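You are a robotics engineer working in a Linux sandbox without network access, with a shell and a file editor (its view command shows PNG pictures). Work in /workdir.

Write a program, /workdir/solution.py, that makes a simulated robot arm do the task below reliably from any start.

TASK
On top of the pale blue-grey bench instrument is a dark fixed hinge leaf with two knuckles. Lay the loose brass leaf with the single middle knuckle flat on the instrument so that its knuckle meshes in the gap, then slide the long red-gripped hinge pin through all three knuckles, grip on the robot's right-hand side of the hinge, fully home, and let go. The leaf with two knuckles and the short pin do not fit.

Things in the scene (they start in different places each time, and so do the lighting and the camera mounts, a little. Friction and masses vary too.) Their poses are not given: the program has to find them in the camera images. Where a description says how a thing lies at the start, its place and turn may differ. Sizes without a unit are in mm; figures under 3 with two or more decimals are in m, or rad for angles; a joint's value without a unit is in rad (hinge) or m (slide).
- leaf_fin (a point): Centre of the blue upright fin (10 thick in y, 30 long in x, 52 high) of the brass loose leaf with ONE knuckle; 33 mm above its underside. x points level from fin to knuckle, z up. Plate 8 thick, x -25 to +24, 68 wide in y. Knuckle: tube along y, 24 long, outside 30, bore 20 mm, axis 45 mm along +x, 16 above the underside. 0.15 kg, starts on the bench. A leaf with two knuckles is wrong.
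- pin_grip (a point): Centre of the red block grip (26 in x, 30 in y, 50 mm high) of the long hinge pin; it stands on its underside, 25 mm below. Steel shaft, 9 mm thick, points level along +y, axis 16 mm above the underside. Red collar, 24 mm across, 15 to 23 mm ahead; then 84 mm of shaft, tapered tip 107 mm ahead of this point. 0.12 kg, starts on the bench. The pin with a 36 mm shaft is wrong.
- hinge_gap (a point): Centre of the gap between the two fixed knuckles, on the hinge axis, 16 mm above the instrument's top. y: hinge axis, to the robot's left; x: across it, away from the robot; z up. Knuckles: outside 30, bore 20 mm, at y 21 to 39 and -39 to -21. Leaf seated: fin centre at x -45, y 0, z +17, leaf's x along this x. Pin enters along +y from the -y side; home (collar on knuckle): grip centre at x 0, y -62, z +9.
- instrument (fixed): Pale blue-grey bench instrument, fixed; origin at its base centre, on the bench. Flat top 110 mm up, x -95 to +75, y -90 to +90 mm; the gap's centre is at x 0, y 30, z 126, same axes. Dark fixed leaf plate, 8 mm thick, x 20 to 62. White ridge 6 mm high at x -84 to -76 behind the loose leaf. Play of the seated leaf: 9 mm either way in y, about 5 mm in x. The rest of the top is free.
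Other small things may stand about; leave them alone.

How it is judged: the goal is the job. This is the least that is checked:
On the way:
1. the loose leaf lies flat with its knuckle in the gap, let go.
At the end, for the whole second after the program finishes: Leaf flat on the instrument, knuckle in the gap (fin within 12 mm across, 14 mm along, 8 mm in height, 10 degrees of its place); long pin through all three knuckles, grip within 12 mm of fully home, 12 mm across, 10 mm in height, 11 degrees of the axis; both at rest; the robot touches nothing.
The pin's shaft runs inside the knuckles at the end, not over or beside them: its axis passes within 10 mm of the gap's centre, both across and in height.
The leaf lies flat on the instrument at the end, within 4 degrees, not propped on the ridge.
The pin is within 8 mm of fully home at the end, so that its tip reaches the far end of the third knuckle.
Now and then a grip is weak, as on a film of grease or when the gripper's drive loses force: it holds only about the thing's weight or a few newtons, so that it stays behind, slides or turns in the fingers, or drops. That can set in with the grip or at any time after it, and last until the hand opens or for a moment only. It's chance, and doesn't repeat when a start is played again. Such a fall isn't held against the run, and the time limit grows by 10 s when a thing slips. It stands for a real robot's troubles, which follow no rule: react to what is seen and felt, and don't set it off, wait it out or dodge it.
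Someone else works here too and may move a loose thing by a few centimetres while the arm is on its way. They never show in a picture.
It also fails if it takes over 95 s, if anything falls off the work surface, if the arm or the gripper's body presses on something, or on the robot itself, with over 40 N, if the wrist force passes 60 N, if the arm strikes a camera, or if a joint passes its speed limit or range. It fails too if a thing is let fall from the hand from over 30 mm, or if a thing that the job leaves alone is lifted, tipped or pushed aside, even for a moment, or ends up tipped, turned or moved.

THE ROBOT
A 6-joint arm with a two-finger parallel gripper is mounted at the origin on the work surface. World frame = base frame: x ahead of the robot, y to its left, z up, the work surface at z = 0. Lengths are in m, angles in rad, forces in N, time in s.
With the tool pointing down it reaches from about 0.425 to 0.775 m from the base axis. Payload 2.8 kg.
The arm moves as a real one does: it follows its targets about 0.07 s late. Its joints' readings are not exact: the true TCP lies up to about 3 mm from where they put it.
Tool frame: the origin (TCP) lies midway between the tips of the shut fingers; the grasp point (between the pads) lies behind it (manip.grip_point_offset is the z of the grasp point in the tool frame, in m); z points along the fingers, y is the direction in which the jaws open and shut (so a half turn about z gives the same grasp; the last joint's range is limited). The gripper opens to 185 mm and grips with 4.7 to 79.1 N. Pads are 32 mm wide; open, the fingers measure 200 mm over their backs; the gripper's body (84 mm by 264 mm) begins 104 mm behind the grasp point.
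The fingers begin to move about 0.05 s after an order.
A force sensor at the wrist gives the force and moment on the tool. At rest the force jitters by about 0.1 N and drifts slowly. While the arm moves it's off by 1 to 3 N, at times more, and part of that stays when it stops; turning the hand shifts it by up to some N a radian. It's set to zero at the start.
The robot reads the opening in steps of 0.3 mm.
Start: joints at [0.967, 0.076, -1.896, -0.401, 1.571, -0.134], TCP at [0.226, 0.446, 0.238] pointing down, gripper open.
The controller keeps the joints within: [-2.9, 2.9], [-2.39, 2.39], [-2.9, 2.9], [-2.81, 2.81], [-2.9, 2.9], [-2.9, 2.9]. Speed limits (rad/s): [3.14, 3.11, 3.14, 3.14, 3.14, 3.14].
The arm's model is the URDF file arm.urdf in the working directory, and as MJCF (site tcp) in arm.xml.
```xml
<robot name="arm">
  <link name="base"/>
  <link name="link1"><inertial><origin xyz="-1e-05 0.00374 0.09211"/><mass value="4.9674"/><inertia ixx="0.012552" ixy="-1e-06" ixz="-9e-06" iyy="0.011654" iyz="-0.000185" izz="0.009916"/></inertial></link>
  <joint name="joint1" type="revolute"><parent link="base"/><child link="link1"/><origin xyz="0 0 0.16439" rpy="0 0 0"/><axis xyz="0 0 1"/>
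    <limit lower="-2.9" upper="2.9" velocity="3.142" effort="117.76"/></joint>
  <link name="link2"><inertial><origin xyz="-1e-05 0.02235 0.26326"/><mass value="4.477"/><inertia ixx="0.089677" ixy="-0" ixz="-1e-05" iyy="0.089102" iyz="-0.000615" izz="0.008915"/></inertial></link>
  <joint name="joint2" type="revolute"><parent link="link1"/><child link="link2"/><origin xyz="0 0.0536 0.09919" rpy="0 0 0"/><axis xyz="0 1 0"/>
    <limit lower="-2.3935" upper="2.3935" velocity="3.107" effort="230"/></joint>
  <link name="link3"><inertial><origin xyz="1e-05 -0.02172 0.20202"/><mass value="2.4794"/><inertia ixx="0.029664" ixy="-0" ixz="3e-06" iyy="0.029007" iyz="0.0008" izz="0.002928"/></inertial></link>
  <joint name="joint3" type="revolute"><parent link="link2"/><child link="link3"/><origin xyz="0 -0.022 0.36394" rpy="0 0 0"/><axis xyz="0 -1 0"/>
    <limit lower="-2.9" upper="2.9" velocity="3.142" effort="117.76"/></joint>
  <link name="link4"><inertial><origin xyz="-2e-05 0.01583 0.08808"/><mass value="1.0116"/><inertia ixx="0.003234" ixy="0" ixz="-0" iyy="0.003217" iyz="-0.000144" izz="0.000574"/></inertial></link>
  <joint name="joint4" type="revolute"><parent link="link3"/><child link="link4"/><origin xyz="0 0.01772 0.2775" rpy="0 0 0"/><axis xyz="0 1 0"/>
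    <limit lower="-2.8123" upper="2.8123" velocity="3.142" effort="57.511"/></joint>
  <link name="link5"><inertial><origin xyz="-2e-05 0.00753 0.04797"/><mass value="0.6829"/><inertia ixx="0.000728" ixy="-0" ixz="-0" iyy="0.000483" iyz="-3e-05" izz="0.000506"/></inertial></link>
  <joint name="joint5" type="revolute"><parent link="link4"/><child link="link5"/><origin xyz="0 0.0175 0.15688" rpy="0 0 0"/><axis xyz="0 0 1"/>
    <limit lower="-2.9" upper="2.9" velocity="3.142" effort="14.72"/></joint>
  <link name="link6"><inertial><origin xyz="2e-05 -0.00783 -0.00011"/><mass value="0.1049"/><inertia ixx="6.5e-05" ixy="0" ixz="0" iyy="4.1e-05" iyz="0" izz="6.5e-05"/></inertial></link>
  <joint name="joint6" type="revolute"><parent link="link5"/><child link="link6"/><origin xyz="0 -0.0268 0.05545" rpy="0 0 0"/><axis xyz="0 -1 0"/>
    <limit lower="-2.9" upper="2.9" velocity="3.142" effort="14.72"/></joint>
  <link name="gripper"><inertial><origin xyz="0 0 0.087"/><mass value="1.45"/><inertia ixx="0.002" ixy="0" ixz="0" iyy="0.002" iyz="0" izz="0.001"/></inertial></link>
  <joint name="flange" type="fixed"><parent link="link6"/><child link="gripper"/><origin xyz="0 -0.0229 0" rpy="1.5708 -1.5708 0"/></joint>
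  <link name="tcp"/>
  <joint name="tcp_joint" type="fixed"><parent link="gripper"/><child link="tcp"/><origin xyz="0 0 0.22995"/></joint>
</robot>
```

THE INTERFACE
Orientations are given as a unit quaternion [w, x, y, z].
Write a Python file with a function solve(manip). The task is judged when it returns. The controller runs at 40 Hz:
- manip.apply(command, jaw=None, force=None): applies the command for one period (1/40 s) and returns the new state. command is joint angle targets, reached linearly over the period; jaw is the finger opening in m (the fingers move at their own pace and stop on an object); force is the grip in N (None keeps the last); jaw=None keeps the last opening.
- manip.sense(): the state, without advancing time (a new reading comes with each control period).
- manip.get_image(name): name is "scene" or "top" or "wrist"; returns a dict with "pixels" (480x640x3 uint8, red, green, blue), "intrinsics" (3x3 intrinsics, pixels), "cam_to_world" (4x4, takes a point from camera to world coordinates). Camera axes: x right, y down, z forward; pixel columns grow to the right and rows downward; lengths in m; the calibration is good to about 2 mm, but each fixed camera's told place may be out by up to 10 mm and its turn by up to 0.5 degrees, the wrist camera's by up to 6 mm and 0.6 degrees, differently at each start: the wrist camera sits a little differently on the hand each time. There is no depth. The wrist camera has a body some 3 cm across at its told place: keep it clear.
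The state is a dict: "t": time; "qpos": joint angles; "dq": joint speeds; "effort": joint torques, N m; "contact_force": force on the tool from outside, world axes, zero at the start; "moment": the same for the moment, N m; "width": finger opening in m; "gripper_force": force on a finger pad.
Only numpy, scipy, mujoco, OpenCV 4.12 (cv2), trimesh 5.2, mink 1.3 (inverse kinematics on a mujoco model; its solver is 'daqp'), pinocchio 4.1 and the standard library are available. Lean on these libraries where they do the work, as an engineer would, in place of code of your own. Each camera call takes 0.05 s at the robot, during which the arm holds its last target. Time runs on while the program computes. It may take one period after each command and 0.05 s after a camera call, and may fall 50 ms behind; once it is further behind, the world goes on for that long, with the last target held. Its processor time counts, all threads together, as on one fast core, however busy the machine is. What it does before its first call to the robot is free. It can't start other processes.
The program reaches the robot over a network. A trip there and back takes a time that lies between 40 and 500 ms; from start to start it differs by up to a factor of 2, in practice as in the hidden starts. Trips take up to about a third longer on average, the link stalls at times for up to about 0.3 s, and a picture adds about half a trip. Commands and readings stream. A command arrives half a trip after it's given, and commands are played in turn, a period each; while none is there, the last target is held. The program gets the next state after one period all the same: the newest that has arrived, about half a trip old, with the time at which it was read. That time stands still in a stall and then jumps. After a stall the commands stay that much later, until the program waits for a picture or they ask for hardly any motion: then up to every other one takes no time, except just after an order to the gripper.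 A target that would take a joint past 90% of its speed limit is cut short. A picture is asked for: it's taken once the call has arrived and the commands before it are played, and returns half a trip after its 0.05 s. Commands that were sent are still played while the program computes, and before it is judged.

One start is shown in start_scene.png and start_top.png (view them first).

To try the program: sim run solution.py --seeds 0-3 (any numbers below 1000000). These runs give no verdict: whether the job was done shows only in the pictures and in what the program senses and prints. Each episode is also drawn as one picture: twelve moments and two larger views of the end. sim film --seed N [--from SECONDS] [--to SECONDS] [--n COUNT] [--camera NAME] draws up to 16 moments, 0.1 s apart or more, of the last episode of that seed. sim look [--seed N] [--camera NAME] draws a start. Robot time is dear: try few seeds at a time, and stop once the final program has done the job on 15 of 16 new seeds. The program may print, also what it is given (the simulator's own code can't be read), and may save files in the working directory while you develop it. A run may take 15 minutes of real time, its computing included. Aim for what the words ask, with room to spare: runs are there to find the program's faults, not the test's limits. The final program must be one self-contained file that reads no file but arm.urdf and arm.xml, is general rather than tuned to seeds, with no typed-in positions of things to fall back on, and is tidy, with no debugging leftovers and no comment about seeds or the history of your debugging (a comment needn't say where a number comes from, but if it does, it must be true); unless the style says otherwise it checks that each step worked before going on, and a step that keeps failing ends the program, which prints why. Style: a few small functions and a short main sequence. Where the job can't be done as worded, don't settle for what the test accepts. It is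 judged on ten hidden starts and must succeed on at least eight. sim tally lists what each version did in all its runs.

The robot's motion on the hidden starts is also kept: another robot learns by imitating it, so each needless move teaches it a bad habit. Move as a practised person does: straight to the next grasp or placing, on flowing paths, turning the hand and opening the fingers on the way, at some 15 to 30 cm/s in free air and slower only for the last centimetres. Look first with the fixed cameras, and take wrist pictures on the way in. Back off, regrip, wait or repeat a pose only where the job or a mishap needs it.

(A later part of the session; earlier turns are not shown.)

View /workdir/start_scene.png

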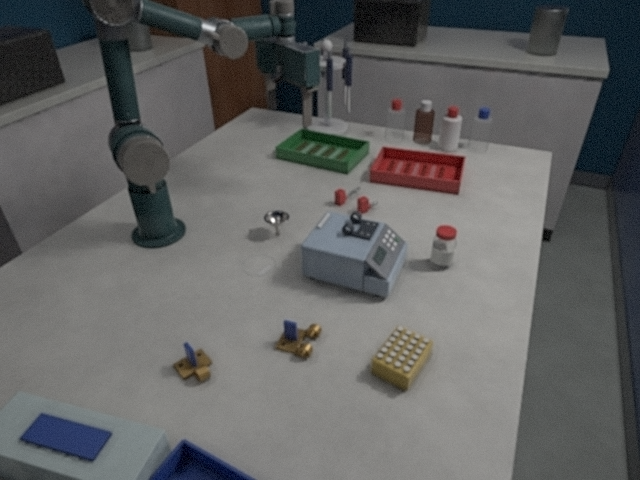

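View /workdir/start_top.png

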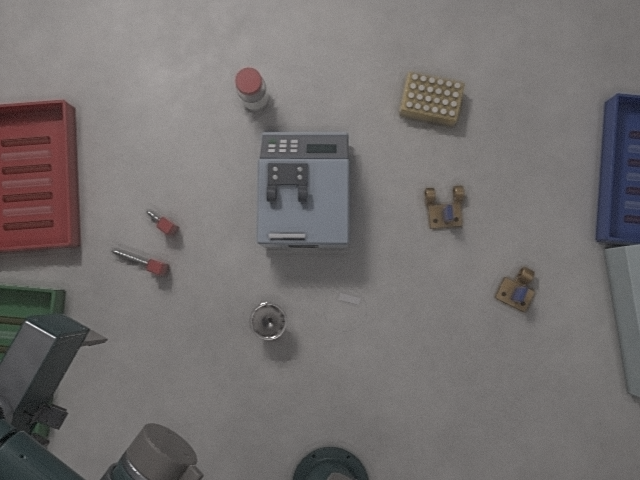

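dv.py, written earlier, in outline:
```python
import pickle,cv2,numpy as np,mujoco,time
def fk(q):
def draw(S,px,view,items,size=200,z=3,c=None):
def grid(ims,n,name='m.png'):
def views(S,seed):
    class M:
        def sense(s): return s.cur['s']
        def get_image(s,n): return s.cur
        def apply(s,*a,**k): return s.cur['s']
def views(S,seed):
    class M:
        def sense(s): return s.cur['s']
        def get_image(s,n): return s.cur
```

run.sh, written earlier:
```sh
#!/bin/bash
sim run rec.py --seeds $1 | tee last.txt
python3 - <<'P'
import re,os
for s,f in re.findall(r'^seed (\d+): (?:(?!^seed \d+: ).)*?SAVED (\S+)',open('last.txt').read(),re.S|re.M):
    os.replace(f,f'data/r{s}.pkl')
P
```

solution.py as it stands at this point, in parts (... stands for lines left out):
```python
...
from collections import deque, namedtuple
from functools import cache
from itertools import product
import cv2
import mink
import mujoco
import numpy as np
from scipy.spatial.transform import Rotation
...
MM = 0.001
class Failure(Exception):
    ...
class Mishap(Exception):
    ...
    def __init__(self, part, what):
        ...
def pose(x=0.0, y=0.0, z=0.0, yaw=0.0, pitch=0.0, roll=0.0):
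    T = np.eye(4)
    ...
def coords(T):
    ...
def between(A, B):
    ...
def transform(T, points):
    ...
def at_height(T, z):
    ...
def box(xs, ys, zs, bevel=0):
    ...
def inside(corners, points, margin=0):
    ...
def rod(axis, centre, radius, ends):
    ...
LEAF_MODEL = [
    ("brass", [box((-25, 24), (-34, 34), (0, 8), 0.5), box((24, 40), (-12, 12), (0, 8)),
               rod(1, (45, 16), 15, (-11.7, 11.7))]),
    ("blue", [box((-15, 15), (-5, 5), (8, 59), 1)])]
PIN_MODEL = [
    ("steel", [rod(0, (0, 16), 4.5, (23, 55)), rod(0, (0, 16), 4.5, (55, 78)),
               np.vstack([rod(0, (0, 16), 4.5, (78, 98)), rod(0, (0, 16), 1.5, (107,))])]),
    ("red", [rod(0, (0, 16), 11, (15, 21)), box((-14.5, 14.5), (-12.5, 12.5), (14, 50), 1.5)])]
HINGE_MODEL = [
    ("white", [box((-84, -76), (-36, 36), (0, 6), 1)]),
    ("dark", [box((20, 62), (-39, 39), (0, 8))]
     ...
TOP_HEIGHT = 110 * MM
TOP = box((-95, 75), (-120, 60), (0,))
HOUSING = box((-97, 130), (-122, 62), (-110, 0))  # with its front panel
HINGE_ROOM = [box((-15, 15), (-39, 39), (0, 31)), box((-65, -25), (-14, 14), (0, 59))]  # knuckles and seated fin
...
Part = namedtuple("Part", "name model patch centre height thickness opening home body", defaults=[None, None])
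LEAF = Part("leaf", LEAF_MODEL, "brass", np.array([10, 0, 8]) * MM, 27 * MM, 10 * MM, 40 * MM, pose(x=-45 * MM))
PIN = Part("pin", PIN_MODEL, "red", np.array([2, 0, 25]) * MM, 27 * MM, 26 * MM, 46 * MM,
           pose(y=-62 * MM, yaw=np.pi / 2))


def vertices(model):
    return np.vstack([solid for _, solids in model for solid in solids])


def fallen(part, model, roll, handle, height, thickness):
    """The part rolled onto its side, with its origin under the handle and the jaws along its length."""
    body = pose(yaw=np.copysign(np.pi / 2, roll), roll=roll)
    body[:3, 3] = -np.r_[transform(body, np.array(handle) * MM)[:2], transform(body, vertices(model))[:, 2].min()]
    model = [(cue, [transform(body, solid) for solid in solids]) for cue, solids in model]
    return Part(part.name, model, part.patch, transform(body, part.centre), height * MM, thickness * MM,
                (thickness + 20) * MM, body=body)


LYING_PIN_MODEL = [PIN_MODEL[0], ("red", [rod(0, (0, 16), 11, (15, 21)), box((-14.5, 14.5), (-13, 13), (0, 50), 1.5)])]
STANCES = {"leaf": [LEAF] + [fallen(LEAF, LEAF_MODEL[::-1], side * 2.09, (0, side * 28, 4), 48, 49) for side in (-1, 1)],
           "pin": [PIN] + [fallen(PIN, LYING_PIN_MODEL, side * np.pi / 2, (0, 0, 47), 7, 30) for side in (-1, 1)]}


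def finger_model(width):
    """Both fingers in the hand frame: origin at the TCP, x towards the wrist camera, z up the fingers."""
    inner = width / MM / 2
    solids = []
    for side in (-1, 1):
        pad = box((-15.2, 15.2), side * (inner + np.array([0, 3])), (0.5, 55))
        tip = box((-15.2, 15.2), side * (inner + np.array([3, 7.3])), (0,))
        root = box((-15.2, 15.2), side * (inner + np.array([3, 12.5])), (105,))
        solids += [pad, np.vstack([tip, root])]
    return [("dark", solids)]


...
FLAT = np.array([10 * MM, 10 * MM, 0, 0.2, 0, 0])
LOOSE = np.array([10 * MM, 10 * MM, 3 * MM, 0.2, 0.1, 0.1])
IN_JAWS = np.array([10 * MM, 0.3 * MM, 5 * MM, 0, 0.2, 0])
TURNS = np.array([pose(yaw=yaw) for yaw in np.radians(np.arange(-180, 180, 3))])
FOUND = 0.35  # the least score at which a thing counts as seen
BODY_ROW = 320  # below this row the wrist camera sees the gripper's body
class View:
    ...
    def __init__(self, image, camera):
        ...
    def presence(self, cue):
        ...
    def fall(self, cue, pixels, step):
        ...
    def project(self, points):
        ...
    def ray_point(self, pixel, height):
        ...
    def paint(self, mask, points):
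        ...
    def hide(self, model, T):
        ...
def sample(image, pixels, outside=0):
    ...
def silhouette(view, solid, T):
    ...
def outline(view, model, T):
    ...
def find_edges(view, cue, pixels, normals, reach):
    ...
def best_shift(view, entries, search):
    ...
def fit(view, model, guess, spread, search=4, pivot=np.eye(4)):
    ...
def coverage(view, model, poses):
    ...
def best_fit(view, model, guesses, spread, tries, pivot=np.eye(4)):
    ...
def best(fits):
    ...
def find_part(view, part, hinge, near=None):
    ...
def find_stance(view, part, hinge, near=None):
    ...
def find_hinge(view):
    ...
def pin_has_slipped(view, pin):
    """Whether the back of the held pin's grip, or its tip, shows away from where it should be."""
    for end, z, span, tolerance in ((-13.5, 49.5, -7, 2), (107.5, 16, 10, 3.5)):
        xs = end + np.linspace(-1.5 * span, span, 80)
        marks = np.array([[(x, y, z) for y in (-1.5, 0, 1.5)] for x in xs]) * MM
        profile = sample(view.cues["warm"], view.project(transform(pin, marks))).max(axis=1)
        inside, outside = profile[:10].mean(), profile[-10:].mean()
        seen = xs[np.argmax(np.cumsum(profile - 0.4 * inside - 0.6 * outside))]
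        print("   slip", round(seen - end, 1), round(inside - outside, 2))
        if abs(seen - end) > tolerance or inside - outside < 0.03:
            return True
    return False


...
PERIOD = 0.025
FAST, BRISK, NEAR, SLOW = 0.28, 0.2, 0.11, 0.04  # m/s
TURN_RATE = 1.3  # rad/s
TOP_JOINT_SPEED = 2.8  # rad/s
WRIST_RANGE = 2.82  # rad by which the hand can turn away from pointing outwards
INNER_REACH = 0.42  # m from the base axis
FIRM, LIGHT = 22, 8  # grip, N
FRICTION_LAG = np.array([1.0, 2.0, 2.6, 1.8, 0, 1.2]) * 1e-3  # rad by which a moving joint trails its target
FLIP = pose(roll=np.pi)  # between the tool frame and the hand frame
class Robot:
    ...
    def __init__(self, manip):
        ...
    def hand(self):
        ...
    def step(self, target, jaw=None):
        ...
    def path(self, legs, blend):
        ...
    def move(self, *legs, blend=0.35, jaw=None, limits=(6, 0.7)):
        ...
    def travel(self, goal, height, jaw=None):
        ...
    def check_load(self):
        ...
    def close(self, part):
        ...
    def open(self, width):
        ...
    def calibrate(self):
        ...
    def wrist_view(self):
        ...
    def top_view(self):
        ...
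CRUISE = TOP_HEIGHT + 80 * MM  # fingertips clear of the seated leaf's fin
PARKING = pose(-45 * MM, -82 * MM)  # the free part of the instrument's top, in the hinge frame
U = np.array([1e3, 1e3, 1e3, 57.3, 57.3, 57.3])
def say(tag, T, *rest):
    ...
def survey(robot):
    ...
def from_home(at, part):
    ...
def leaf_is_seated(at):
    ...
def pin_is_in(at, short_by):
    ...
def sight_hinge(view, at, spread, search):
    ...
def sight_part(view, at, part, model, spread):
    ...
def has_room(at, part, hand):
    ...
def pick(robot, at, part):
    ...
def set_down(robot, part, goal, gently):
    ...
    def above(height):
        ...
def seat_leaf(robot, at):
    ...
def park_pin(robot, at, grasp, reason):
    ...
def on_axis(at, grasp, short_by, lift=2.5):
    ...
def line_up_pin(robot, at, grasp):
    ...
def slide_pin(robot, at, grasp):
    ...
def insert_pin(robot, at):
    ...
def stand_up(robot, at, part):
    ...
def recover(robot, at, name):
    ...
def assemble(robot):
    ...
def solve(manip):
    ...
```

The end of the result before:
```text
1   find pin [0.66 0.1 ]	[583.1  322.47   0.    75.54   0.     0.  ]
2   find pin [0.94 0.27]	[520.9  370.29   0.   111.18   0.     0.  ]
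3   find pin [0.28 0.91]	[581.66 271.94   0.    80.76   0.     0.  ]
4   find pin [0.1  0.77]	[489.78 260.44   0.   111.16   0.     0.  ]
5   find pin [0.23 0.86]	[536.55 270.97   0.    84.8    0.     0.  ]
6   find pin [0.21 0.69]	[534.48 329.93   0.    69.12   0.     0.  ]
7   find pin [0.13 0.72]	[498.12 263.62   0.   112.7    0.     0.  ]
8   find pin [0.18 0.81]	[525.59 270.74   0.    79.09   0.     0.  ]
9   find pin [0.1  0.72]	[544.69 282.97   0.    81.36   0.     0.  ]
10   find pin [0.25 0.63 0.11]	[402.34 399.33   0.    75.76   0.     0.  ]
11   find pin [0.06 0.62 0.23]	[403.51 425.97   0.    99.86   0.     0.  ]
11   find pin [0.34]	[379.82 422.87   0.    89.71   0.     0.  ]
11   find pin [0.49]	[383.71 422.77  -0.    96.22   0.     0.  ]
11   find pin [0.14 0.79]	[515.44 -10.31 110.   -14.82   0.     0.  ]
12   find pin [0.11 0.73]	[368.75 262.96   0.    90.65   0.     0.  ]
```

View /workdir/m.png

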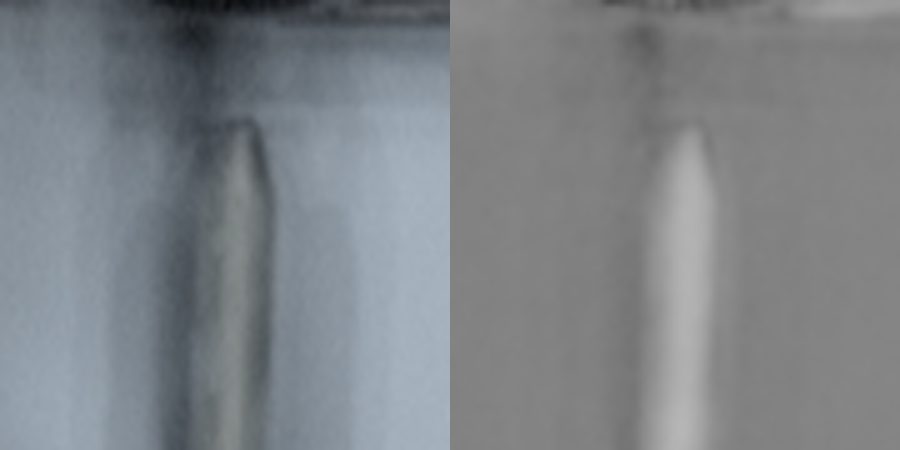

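```bash
cd /workdir; sed -i 's/0.4 \* inside - 0.6 \* outside/0.3 * inside - 0.7 * outside/; s/(107.5, 16, 10, 3.5)/(107.5, 16, 10, 4)/;s/((-13.5, 49.5/((-13.8, 49.5/' head.py; cat head.py tail.py > solution.py
F='grep -v -E "find|drawn|1 run|^hinge|printed"'
./run.sh 13 '[[2,45,8,2]]' | eval $F; ./run.sh 15 '[[2,60,2,0.4]]' | eval $F;  ./run.sh 16 '[[1,62,8,2],[3,200,10,2]]' | eval $F
```

```text
seed 13: ran (23.8 s, 0.46 s of it while the program computed)
  peaks (forces smoothed over 0.04 s; joint_speed as a share of its limit): {'wrist_N': 4.36, 'joint_speed': 0.3}; upsets: ['leaf was moved 32 mm at 3.4 s']
    grasp [-1.4 -0.6 24.3 -0.1  0.2  0.1] [ -27.93 -500.03 -110.    -19.78]
    carried [-1.4  0.  27.4 -0.  -0.3 -0. ] [0.56]
    hinge [-8.2 -5.4  0.  -0.4  0.   0. ] [0.8]
    LEAF [-0.7  0.3 -2.8 -0.6 -0.2 -0.4] [0.78]
    grasp [-0.   2.5 24.2  0.2  0.1  0.3] [-187.13  232.03 -110.     96.84]
    INJECT 2 45 8 2 t=17.2
    the pin is not in the fingers: looking for it
    stopped: the pin is lost, or lies so that it cannot be taken
    SAVED data/new_3955825.pkl t=22.4
seed 15: ran (24.02 s, 0.1 s of it while the program computed)
  peaks (forces smoothed over 0.04 s; joint_speed as a share of its limit): {'wrist_N': 5.31, 'joint_speed': 0.33}
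    grasp [ 0.5 -0.1 26.4 -0.   0.   0. ] [-162.02 -505.47 -110.      3.69]
    carried [ 0.7  0.2 29.1 -0.  -1.5  0. ] [0.89]
    hinge [ 0.2 -3.3  0.   0.2  0.   0. ] [0.7]
    LEAF [-0.7  0.3 -3.2 -0.1 -0.3 -0.2] [0.83]
    grasp [ 0.4  0.7 26.   0.1  0.1  0.1] [-314.61  126.02 -110.     96.34]
    INJECT 2 60 2 0.4 t=17.2
       slip -0.1 0.48
       slip -0.8 0.09
    hinge [ 0.7 -0.7  0.  -0.2  0.   0. ] [0.75]
    LEAF at E [ 0.5  2.2 -3.2 -0.5 -0.3 -0.2] [0.99]
    slide True [ 0.04  0.49 -1.31] [ 0.04 -0.01  0.  ]
    LEAF [-0.1  0.4 -3.   0.2 -0.  -0.1] [1.]
    hinge [-0.1 -0.2  0.  -0.   0.   0. ] [0.73]
    PIN [ 0.5 -0.2 -0.   0.6  0.   0. ] [1.]
    done: the leaf is seated and the pin is home
    SAVED data/new_3709672.pkl t=22.6
seed 16: ran (35.52 s, 0.41 s of it while the program computed)
  peaks (forces smoothed over 0.04 s; joint_speed as a share of its limit): {'wrist_N': 5.14, 'joint_speed': 0.34}; upsets: ['leaf was moved 20 mm at 2.7 s']
    grasp [ 0.7  0.7 26.   0.1  0.1  0.1] [ -71.04 -229.   -110.     22.05]
    INJECT 1 62 8 2 t=7.5
    the leaf is not in the fingers: looking for it
    grasp [-1.1 -0.3 25.   0.   0.2 -0. ] [-49.45 -39.67  -0.   -13.84]
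    carried [ -1.2   0.2  26.7  -0.  -15.4   0. ] [0.92]
    hinge [5.3 8.3 0.  0.3 0.  0. ] [0.82]
    LEAF [ 0.8 -0.4 -2.3 -0.3 -0.1 -0.7] [0.84]
    grasp [-0.4  1.3 25.5 -0.   0.1  0.2] [-215.69  177.87 -110.    102.61]
       slip -0.4 0.48
       slip -3.3 0.1
    hinge [ 0.5 -0.7  0.  -0.2  0.   0. ] [0.72]
    LEAF at E [ 1.8  0.9 -2.3 -0.  -0.1 -0.7] [0.98]
    INJECT 3 200 10 2 t=28.0
    slide True [-2.55  1.33  6.09] [-0.14  0.42 -0.  ]
    LEAF [ 1.5 -0.2 -2.3  0.2 -0.  -0.5] [0.97]
    hinge [-0.4  0.2  0.  -0.1  0.   0. ] [0.76]
    PIN [-11.8  -0.7  -0.    1.2   0.    0. ] [0.94]
    grasp [ 0.1  1.  24.9  0.  -0.   0.2] [  0.63 -71.34  -0.    93.41]
    slide True [ 0.09  0.09 -1.08] [ 0.   -0.01 -0.  ]
    LEAF [-0.5 -1.  -2.3  1.4 -0.2 -0.4] [0.99]
    hinge [ 0.1 -0.1  0.   0.1  0.   0. ] [0.78]
    PIN [-1.1  1.  -0.   0.9  0.   0. ] [1.]
    done: the leaf is seated and the pin is home
    SAVED data/new_3693293.pkl t=34.1
```

```bash
cd /workdir; cat > t11.py <<'E'
from dv import *
import solution as S
from solution import *
V=views(S,13);ims=[V[k][2][:380,:,::-1] for k in (6,7,8)]
V=views(S,16);print(len(V));v,h,px=V[8];c=v.project(transform(h,np.array([.095,0,-.01])))
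ch=np.clip(v.cues['warm']*500+200,0,255).astype(np.uint8)
f=lambda im:cv2.resize(cv2.getRectSubPix(np.ascontiguousarray(im),(128,76),tuple(map(float,c))),None,fx=5,fy=5,interpolation=cv2.INTER_CUBIC)
grid(ims+[px[:380,:,::-1],f(px[...,::-1]),f(np.dstack([ch]*3))],3)
E
python3 t11.py
```

View /workdir/m.png

```text
13
```

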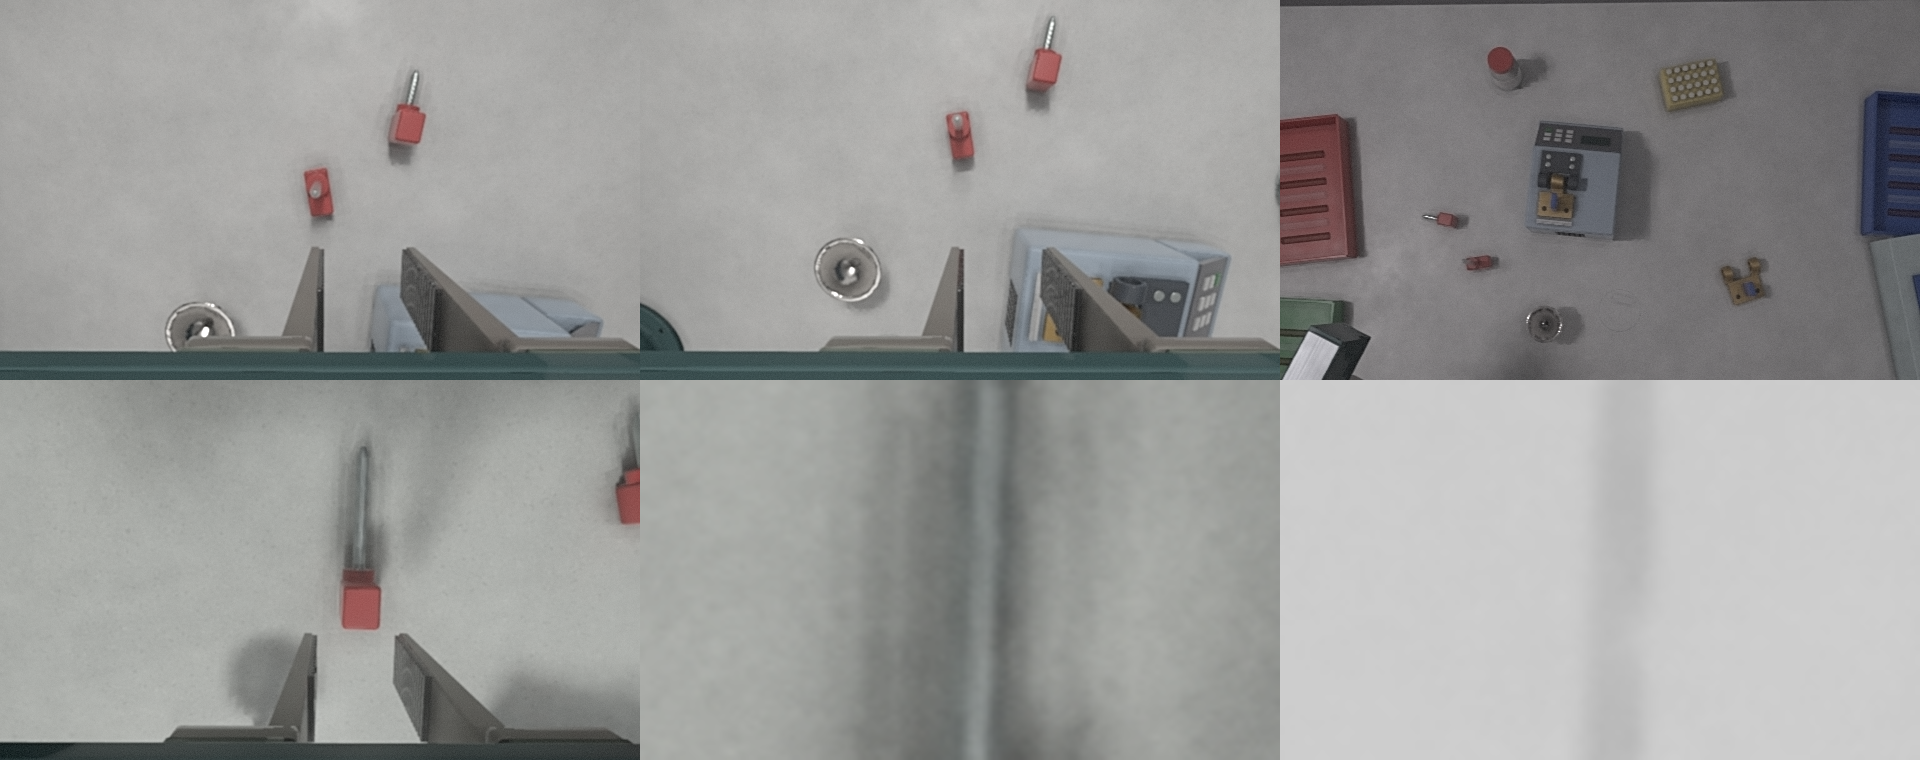

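```bash
cd /workdir; python3 - <<'E'
s=open('head.py').read()
def rep(a,b):
    global s
    assert s.count(a)==1,(a,s.count(a))
    s=s.replace(a,b)
a=s.index('def fallen');b=s.index('def finger_model')
s=s[:a]+'''def fallen(part, model, turn, handle, height, thickness):
    """The part lying turned over, with its origin under the handle and its x towards the part's top (sizes in mm)."""
    x, y, _ = transform(turn, np.array(handle) * MM)
    body = pose(-x, -y, -transform(turn, vertices(model))[:, 2].min()) @ turn
    model = [(cue, [transform(body, solid) for solid in solids]) for cue, solids in model]
    return Part(part.name, model, part.patch, transform(body, part.centre), height * MM, thickness * MM,
                (thickness + 20) * MM, body=body)


LYING_PIN = [PIN_MODEL[0], ("red", [rod(0, (0, 16), 11, (15, 21)), box((-14.5, 14.5), (-13, 13), (0, 50), 1.5)])]
STANCES = {"leaf": [LEAF], "pin": [PIN, fallen(PIN, LYING_PIN[::-1], pose(yaw=np.pi, pitch=-1.57), (0, 0, 47), 15, 26)]}
for sign in (-1, 1):
    STANCES["leaf"].append(fallen(LEAF, LEAF_MODEL[::-1], pose(yaw=sign * 1.57, roll=sign * 2.09), (0, sign * 28, 4), 48, 49))
    STANCES["pin"].append(fallen(PIN, LYING_PIN, pose(yaw=sign * 1.57, roll=sign * 1.57), (0, 0, 47), 7, 30))


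'''+s[b:]
open('head.py','w').write(s)
E
cat head.py tail.py > solution.py
cat > t11.py <<'E'
from dv import *
import solution as S
from solution import *
V=views(S,13);G,_=find_hinge(V[1][0]);ims=[]
for k in (6,7,8):
    T,sc,st=find_stance(V[k][0],PIN,G);print(coords(T)*U);ims.append(draw(S,V[k][2],V[k][0],[(st.model,T)],size=95,z=4))
V=views(S,16);v,h,px=V[9];c=v.project(transform(h,np.array([.095,0,-.01])))
ch=np.clip(v.cues['warm']*500+200,0,255).astype(np.uint8)
f=lambda im:cv2.resize(cv2.getRectSubPix(np.ascontiguousarray(im),(76,76),tuple(map(float,c))),None,fx=5,fy=5,interpolation=cv2.INTER_CUBIC)
grid(ims+[f(px[...,::-1]),f(np.dstack([ch]*3))],5)
E
python3 t11.py
```

View /workdir/m.png

```text
   find pin [0.12 0.26]
   find pin [0.23 0.57]
   find pin [0.09 0.1 ]
   find pin [0.07 0.1 ]
[461.64 301.09  -0.    97.02   0.     0.  ]
   find pin [0.18 0.08]
   find pin [0.19 0.77]
   find pin [0.15 0.04]
   find pin [0.15 0.06]
[462.06 300.57  -0.    96.88   0.     0.  ]
   find pin [0.13 0.08]
   find pin [0.37 0.63]
   find pin [0.08 0.07]
   find pin [0.09 0.07]
[470.64 308.39   0.    98.18   0.     0.  ]
```

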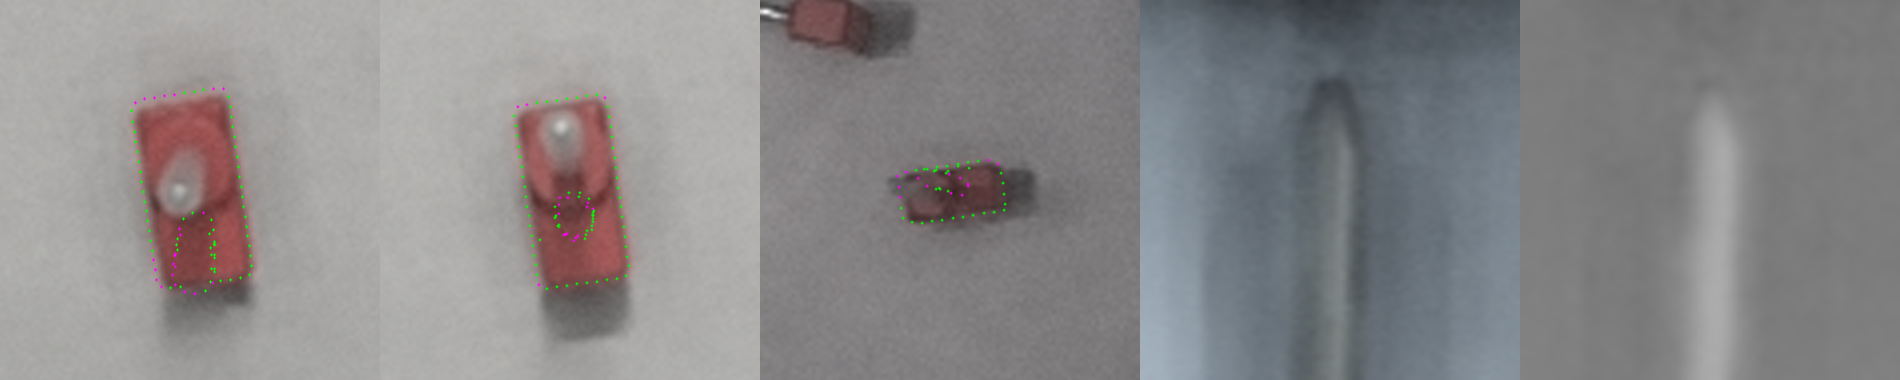

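```bash
cd /workdir; python3 - <<'E'
s=open('head.py').read()
a=s.index('def fallen');b=s.index('def finger_model')
s=s[:a]+'''def fallen(part, model, roll, handle, height, thickness):
    """The part rolled onto its side, with its origin under the handle and its x towards its top (sizes in mm)."""
    turn = pose(yaw=np.copysign(np.pi / 2, roll), roll=roll)
    x, y, _ = transform(turn, np.array(handle) * MM)
    body = pose(-x, -y, -transform(turn, vertices(model))[:, 2].min()) @ turn
    model = [(cue, [transform(body, solid) for solid in solids]) for cue, solids in model]
    return Part(part.name, model, part.patch, transform(body, part.centre), height * MM, thickness * MM,
                (thickness + 20) * MM, body=body)


LYING_PIN = [PIN_MODEL[0], ("red", [rod(0, (0, 16), 11, (15, 21)), box((-14.5, 14.5), (-13, 13), (0, 50), 1.5)])]
STANCES = {"leaf": [LEAF] + [fallen(LEAF, LEAF_MODEL[::-1], s * 2.09, (0, s * 28, 4), 48, 49) for s in (-1, 1)],
           "pin": [PIN] + [fallen(PIN, LYING_PIN, s * np.pi / 2, (0, 0, 47), 7, 30) for s in (-1, 1)]}


'''+s[b:]
s=s.replace("(107.5, 16, 10, 4)","(106.5, 16, 11, 4.5)")
open('head.py','w').write(s)
E
cat head.py tail.py > solution.py
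F='grep -v -E "drawn|1 run|^hinge|printed"'
./run.sh 17 '[[1,36,8,2],[3,60,3,0.6],[4,60,3,0.6]]' | eval $F; ./run.sh 18 '[[1,50,8,2],[3,50,3,0.8]]' | eval $F
```

```text
seed 17: ran (61.33 s, 0.42 s of it while the program computed)
  peaks (forces smoothed over 0.04 s; joint_speed as a share of its limit): {'wrist_N': 15.75, 'joint_speed': 0.45}
       find leaf [0.16 0.56]
       find pin [0.13 0.73]
       find leaf [0.75]
    grasp [ 0.4  0.4 26.   0.   0.1  0.1] [-136.48 -320.21 -110.      9.74]
    INJECT 1 36 8 2 t=6.8
    the leaf is not in the fingers: looking for it
       find leaf [0.13 0.3 ]
       find leaf [0.14 0.05]
       find leaf [0.09 0.02]
       find leaf [0.23 0.74]
       find leaf [0.8]
    grasp [-1.   0.8 25.5 -0.   0.1  0.1] [-149.99 -286.87 -110.     10.2 ]
    carried [-0.8  0.  28.2  0.  -0.5 -0. ] [0.72]
    hinge [11.8 -6.5  0.  -0.4  0.   0. ] [0.88]
    LEAF [-0.2  0.2 -3.4 -0.2  0.4 -0.5] [0.91]
       find pin [0.86]
    grasp [-0.5  1.2 25.3  0.   0.1  0.1] [-248.38  327.67 -110.     96.33]
    INJECT 3 60 3 0.6 t=24.3
       slip 9.2 0.08
    the pin has slipped in the fingers: setting the pin down
       find pin [0.77]
    grasp [-1.1  0.  25.  -0.   0.2  0. ] [-41.81 -79.48  -0.    -1.28]
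    INJECT 4 60 3 0.6 t=35.4
    the pin is not in the fingers: looking for it
       find pin [0.22]
       find pin [0.15]
       find pin [0.13]
       find pin [0.45]
       find pin [0.46]
       find pin [0.4]
       find pin [0.32]
       find pin [0.34]
       find pin [0.08]
    the pin does not lie as it seemed to: looking for it
       find pin [0.31]
       find pin [0.31]
       find pin [0.12]
       find pin [0.93]
       find pin [0.72]
    grasp [-0.3 -1.1 25.2 -0.   0.1 -0.2] [ -39.53 -272.43 -110.    -99.35]
       slip 0.3 0.97
       slip 5.1 0.13
    the pin has slipped in the fingers: setting the pin down
       find pin [0.8]
    grasp [-1.   0.1 25.   0.   0.2  0. ] [-44.41 -82.47  -0.    -0.69]
    the pin is not in the fingers: looking for it
    stopped: the hinge is still not together after several tries
    SAVED data/new_3970648.pkl t=60.0
seed 18: ran (40.89 s, 1.02 s of it while the program computed)
  peaks (forces smoothed over 0.04 s; joint_speed as a share of its limit): {'wrist_N': 5.97, 'joint_speed': 0.55}; upsets: ['leaf was moved 35 mm at 3.3 s']
       find leaf [0.25 0.74]
       find pin [0.2  0.67]
       find leaf [0.89 0.  ]
    grasp [ 0.6  0.8 26.1  0.1  0.1  0.1] [ -95.44 -352.4  -110.     14.4 ]
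    INJECT 1 50 8 2 t=7.4
    the leaf is not in the fingers: looking for it
       find leaf [0.12 0.85]
       find leaf [0.9]
    grasp [-1.1  0.9 25.4  0.1  0.2  0.1] [ -90.53 -288.08 -110.      4.39]
    carried [-0.7  0.3 28.4 -0.  -0.2  0. ] [0.95]
    hinge [-0.5 -3.   0.  -0.1  0.   0. ] [0.94]
    LEAF [-0.7  0.2 -2.9 -0.3  0.9 -0.5] [1.]
       find pin [0.85]
    grasp [-0.2  1.5 25.5  0.1  0.1  0.2] [-284.07  149.55 -110.    109.79]
    INJECT 3 50 3 0.8 t=23.1
    the pin is not in the fingers: looking for it
       find pin [0.14 0.36]
       find pin [0.05 0.4 ]
       find pin [0.07 0.24]
       find pin [0.22]
       find pin [0.21]
       find pin [0.07]
    the pin does not lie as it seemed to: looking for it
       find pin [0.18]
       find pin [0.21]
       find pin [0.08]
       find pin [0.43]
       find pin [0.3]
       find pin [0.22]
       find pin [0.25]
       find pin [0.27]
       find pin [0.15]
    the pin does not lie as it seemed to: looking for it
       find pin [0.24]
       find pin [0.23]
       find pin [0.16]
       find pin [0.15 0.44]
       find pin [0.1 0.3]
       find pin [0.11 0.24]
       find pin [0.24]
       find pin [0.22]
       find pin [0.19]
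    the pin does not lie as it seemed to: looking for it
       find pin [0.22]
       find pin [0.26]
       find pin [0.18]
       find pin [0.07 0.42 0.3 ]
       find pin [0.08 0.27 0.06]
       find pin [0.1  0.22 0.06]
       find pin [0.21]
       find pin [0.22]
       find pin [0.18]
    the pin does not lie as it seemed to: looking for it
    stopped: the hinge is still not together after several tries
    SAVED data/new_3831155.pkl t=39.5
```

```bash
cd /workdir; python3 - <<'E'
from dv import *
I,L=pickle.load(open(f'data/r17.pkl','rb'))
ims=[cv2.resize(i['pixels'][:380,:,::-1],None,fx=.75,fy=.75) for i in I[9:]]
for q,j,s in L[-75::4]: print(s['t'],j,round(s['width']*1e3,1),round(s['gripper_force'],1),fk(s['qpos'])[:3,3]*1e3,s['contact_force'])
I,L=pickle.load(open(f'data/r18.pkl','rb'))
ims+=[cv2.resize(i['pixels'][:380,:,::-1],None,fx=.75,fy=.75) for i in I[8:12]]
grid(ims,4)
E
sim film --seed 17 --from 56 --to 61 --n 12 --camera wrist
```

View /workdir/m.png

```text
58.0583 None 46.1 0.0 [565.34 -29.1  172.69] [ 1.54 -0.02  0.75]
58.1583 None 46.1 0.0 [567.52 -29.03 169.16] [1.12 0.23 0.6 ]
58.2583 None 46.1 0.0 [567.02 -28.47 165.59] [ 0.65 -0.46  0.59]
58.35 None 46.1 0.0 [565.94 -27.93 161.51] [ 0.86 -0.31 -0.32]
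58.4583 None 46.1 0.0 [565.41 -27.57 156.67] [ 0.85 -1.05 -0.27]
58.5583 None 46.1 0.0 [565.1  -27.41 152.24] [ 0.51 -0.17 -0.48]
58.6583 None 46.1 0.0 [564.94 -27.35 148.02] [ 1.   -0.62  0.13]
58.75 None 46.1 0.0 [564.84 -27.32 144.25] [1.17 0.31 0.65]
58.8583 None 46.1 0.0 [564.75 -27.3  139.89] [ 1.51 -0.01  0.32]
58.9417 None 46.1 0.0 [564.55 -27.28 136.85] [1.   0.08 0.33]
59.0583 0 46.1 0.0 [564.43 -27.25 134.85] [ 0.54  0.09 -0.22]
59.15 0 45.3 0.0 [564.59 -27.27 134.98] [0.66 0.16 0.37]
59.2583 0 30.0 0.0 [564.57 -27.28 134.95] [0.66 0.07 0.24]
59.35 None 25.9 22.0 [564.59 -27.27 134.98] [ 0.73 -0.15  0.41]
59.4583 None 25.9 22.0 [564.6  -27.29 134.98] [ 0.82 -0.23  0.5 ]
59.5583 None 25.9 10.3 [564.59 -27.28 135.09] [ 0.58  0.03 -1.5 ]
59.65 None 25.9 10.2 [565.05 -27.33 137.19] [ 0.83 -0.28 -1.56]
59.7333 None 25.9 10.1 [565.31 -27.39 141.66] [ 1.18 -0.05 -2.28]
59.8417 None 25.9 10.1 [565.4  -27.4  152.98] [ 2.    0.85 -1.38]
picture: /workdir/pics/part_3_17.png
```

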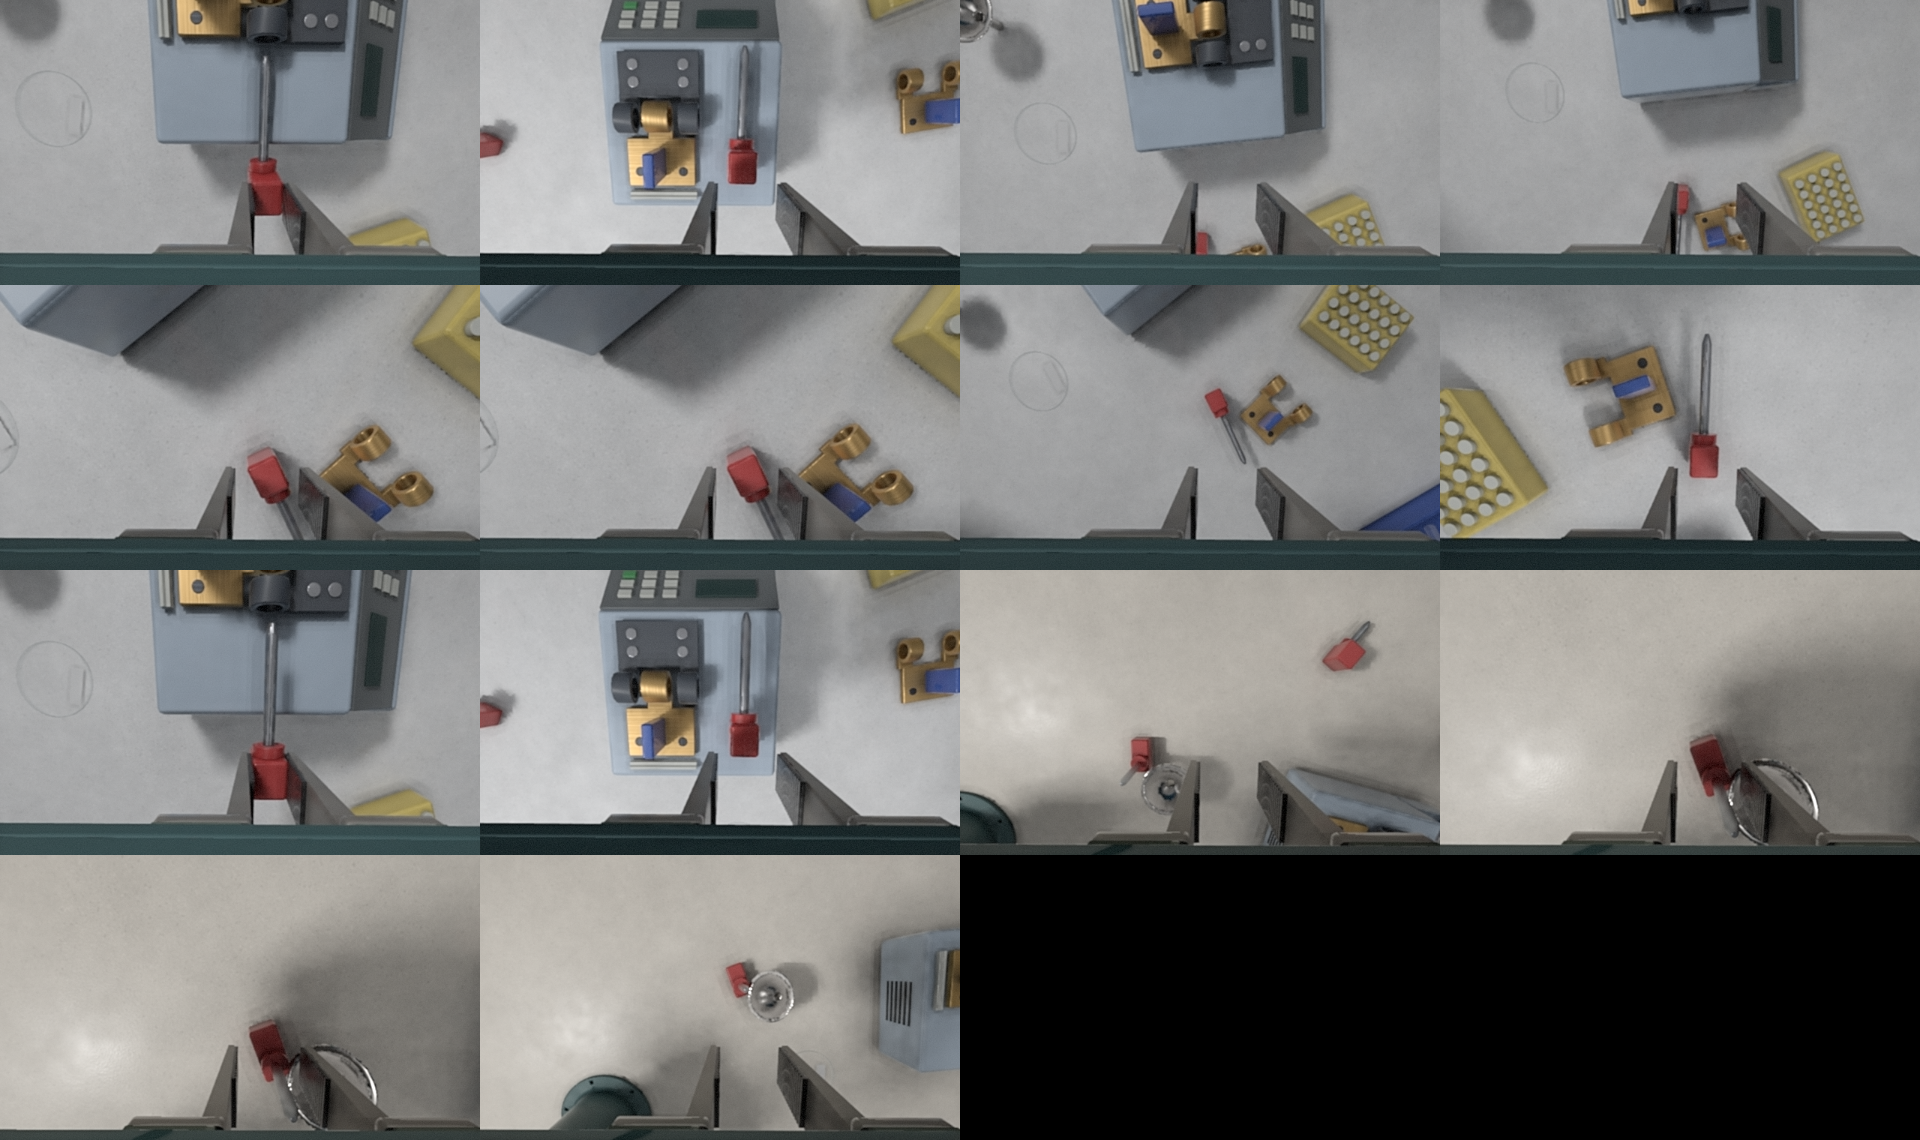

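```bash
cd /workdir; python3 - <<'E'
from dv import *
import glob
I,L=pickle.load(open(f'data/r17.pkl','rb'))
for q,j,s in L[-26:]: print(s['t'],j,round(s['width']*1e3,1),round(s['gripper_force'],1),fk(s['qpos'])[:3,3]*1e3,s['contact_force'],s['moment'])
for f in sorted(glob.glob('data/r*.pkl')):
    I,L=pickle.load(open(f,'rb'));g=np.array([l[2]['gripper_force'] for l in L]);print(f,((g>.5)&(g<18)).sum())
E
sim tally
```

View /workdir/pics/part_3_17.png

```text
59.2583 0 30.0 0.0 [564.57 -27.28 134.95] [0.66 0.07 0.24] [-0.03  0.02  0.03]
59.3083 0 25.9 22.0 [564.59 -27.28 134.98] [ 1.15 -0.46  0.22] [-0.11  0.    0.03]
59.325 None 25.9 22.0 [564.59 -27.28 134.98] [ 0.88 -0.11  0.31] [-0.12  0.    0.02]
59.35 None 25.9 22.0 [564.59 -27.27 134.98] [ 0.73 -0.15  0.41] [-0.09  0.    0.03]
59.3833 None 25.9 22.0 [564.59 -27.27 134.98] [ 0.82 -0.07  0.59] [-0.06 -0.    0.02]
59.4083 None 25.9 22.0 [564.6  -27.28 134.97] [ 0.89 -0.01  0.46] [-0.07  0.    0.02]
59.425 None 25.9 22.0 [564.6  -27.28 134.98] [ 0.85 -0.02  0.53] [-0.08 -0.    0.03]
59.4583 None 25.9 22.0 [564.6  -27.29 134.98] [ 0.82 -0.23  0.5 ] [-0.1   0.01  0.04]
59.4667 None 25.9 17.5 [564.59 -27.28 134.97] [ 0.75 -0.2   0.54] [-0.08  0.02  0.03]
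59.4917 None 25.9 12.2 [564.59 -27.27 134.98] [0.8  0.08 0.66] [-0.06  0.01  0.03]
59.5333 None 25.9 10.5 [564.58 -27.27 134.98] [ 1.05 -0.16 -0.33] [-0.09 -0.04  0.03]
59.5583 None 25.9 10.3 [564.59 -27.28 135.09] [ 0.58  0.03 -1.5 ] [-0.06  0.03  0.02]
59.5833 None 25.9 10.2 [564.7 -27.3 135.4] [-0.08  0.11 -1.74] [-0.01  0.05  0.03]
59.6 None 25.9 10.2 [564.82 -27.29 135.74] [ 0.35  0.24 -1.33] [0.01 0.02 0.03]
59.625 None 25.9 10.2 [564.93 -27.32 136.36] [ 0.96 -0.04 -1.41] [0.01 0.03 0.03]
59.65 None 25.9 10.2 [565.05 -27.33 137.19] [ 0.83 -0.28 -1.56] [0.01 0.02 0.03]
59.6833 None 25.9 10.1 [565.18 -27.36 138.61] [ 1.22  0.23 -1.06] [-0.01  0.04  0.04]
59.7083 None 25.9 10.1 [565.26 -27.37 140.  ] [ 1.1   0.1  -1.52] [0.02 0.02 0.02]
59.7083 None 25.9 10.1 [565.26 -27.37 140.  ] [ 1.1   0.1  -1.52] [0.02 0.02 0.02]
59.7333 None 25.9 10.1 [565.31 -27.39 141.66] [ 1.18 -0.05 -2.28] [0.02 0.02 0.04]
59.775 None 25.9 10.1 [565.34 -27.4  145.18] [ 1.24 -0.56 -2.2 ] [0.   0.03 0.04]
59.8083 None 25.9 10.1 [565.38 -27.4  148.77] [ 1.1   0.72 -2.24] [0.   0.03 0.03]
59.8333 None 25.9 10.1 [565.41 -27.41 151.87] [ 1.83  0.62 -1.4 ] [0.01 0.02 0.02]
59.8417 None 25.9 10.1 [565.4  -27.4  152.98] [ 2.    0.85 -1.38] [0.01 0.02 0.03]
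59.875 None 25.9 10.1 [565.44 -27.41 157.83] [ 1.06 -0.   -1.54] [-0.01  0.03  0.03]
59.9083 None 19.4 0.0 [565.51 -27.42 163.26] [ 2.12 -0.3  -1.91] [0.   0.03 0.03]
data/r1.pkl 1
data/r10.pkl 1
data/r11.pkl 40
data/r12.pkl 3
data/r13.pkl 4
data/r15.pkl 2
data/r16.pkl 48
data/r17.pkl 101
data/r18.pkl 1
data/r2.pkl 0
data/r3.pkl 1
data/r4.pkl 0
data/r5.pkl 0
data/r6.pkl 0
data/r7.pkl 1
data/r8.pkl 0
data/r9.pkl 1
version 1, probe0.py: 1 runs, on seeds 1; peak wrist force 0 N, highest fall 0 mm, largest shift of a thing to be left alone 0 mm
version 2, probe1.py: 12 runs, on seeds 0-11; peak wrist force 0 N, highest fall 0 mm, largest shift of a thing to be left alone 0 mm
version 3, probe2.py: 1 runs, on seeds 1; peak wrist force 3 N, highest fall 0 mm, largest shift of a thing to be left alone 0 mm
version 4, rec.py: 10 runs, on seeds 1-10; peak wrist force 11 N, highest fall 0 mm, largest shift of a thing to be left alone 0 mm
version 5, rec.py: 12 runs, on seeds 11-18; peak wrist force 72 N, highest fall 144 mm, largest shift of a thing to be left alone 25 mm
The program as it stands hasn't run.
```

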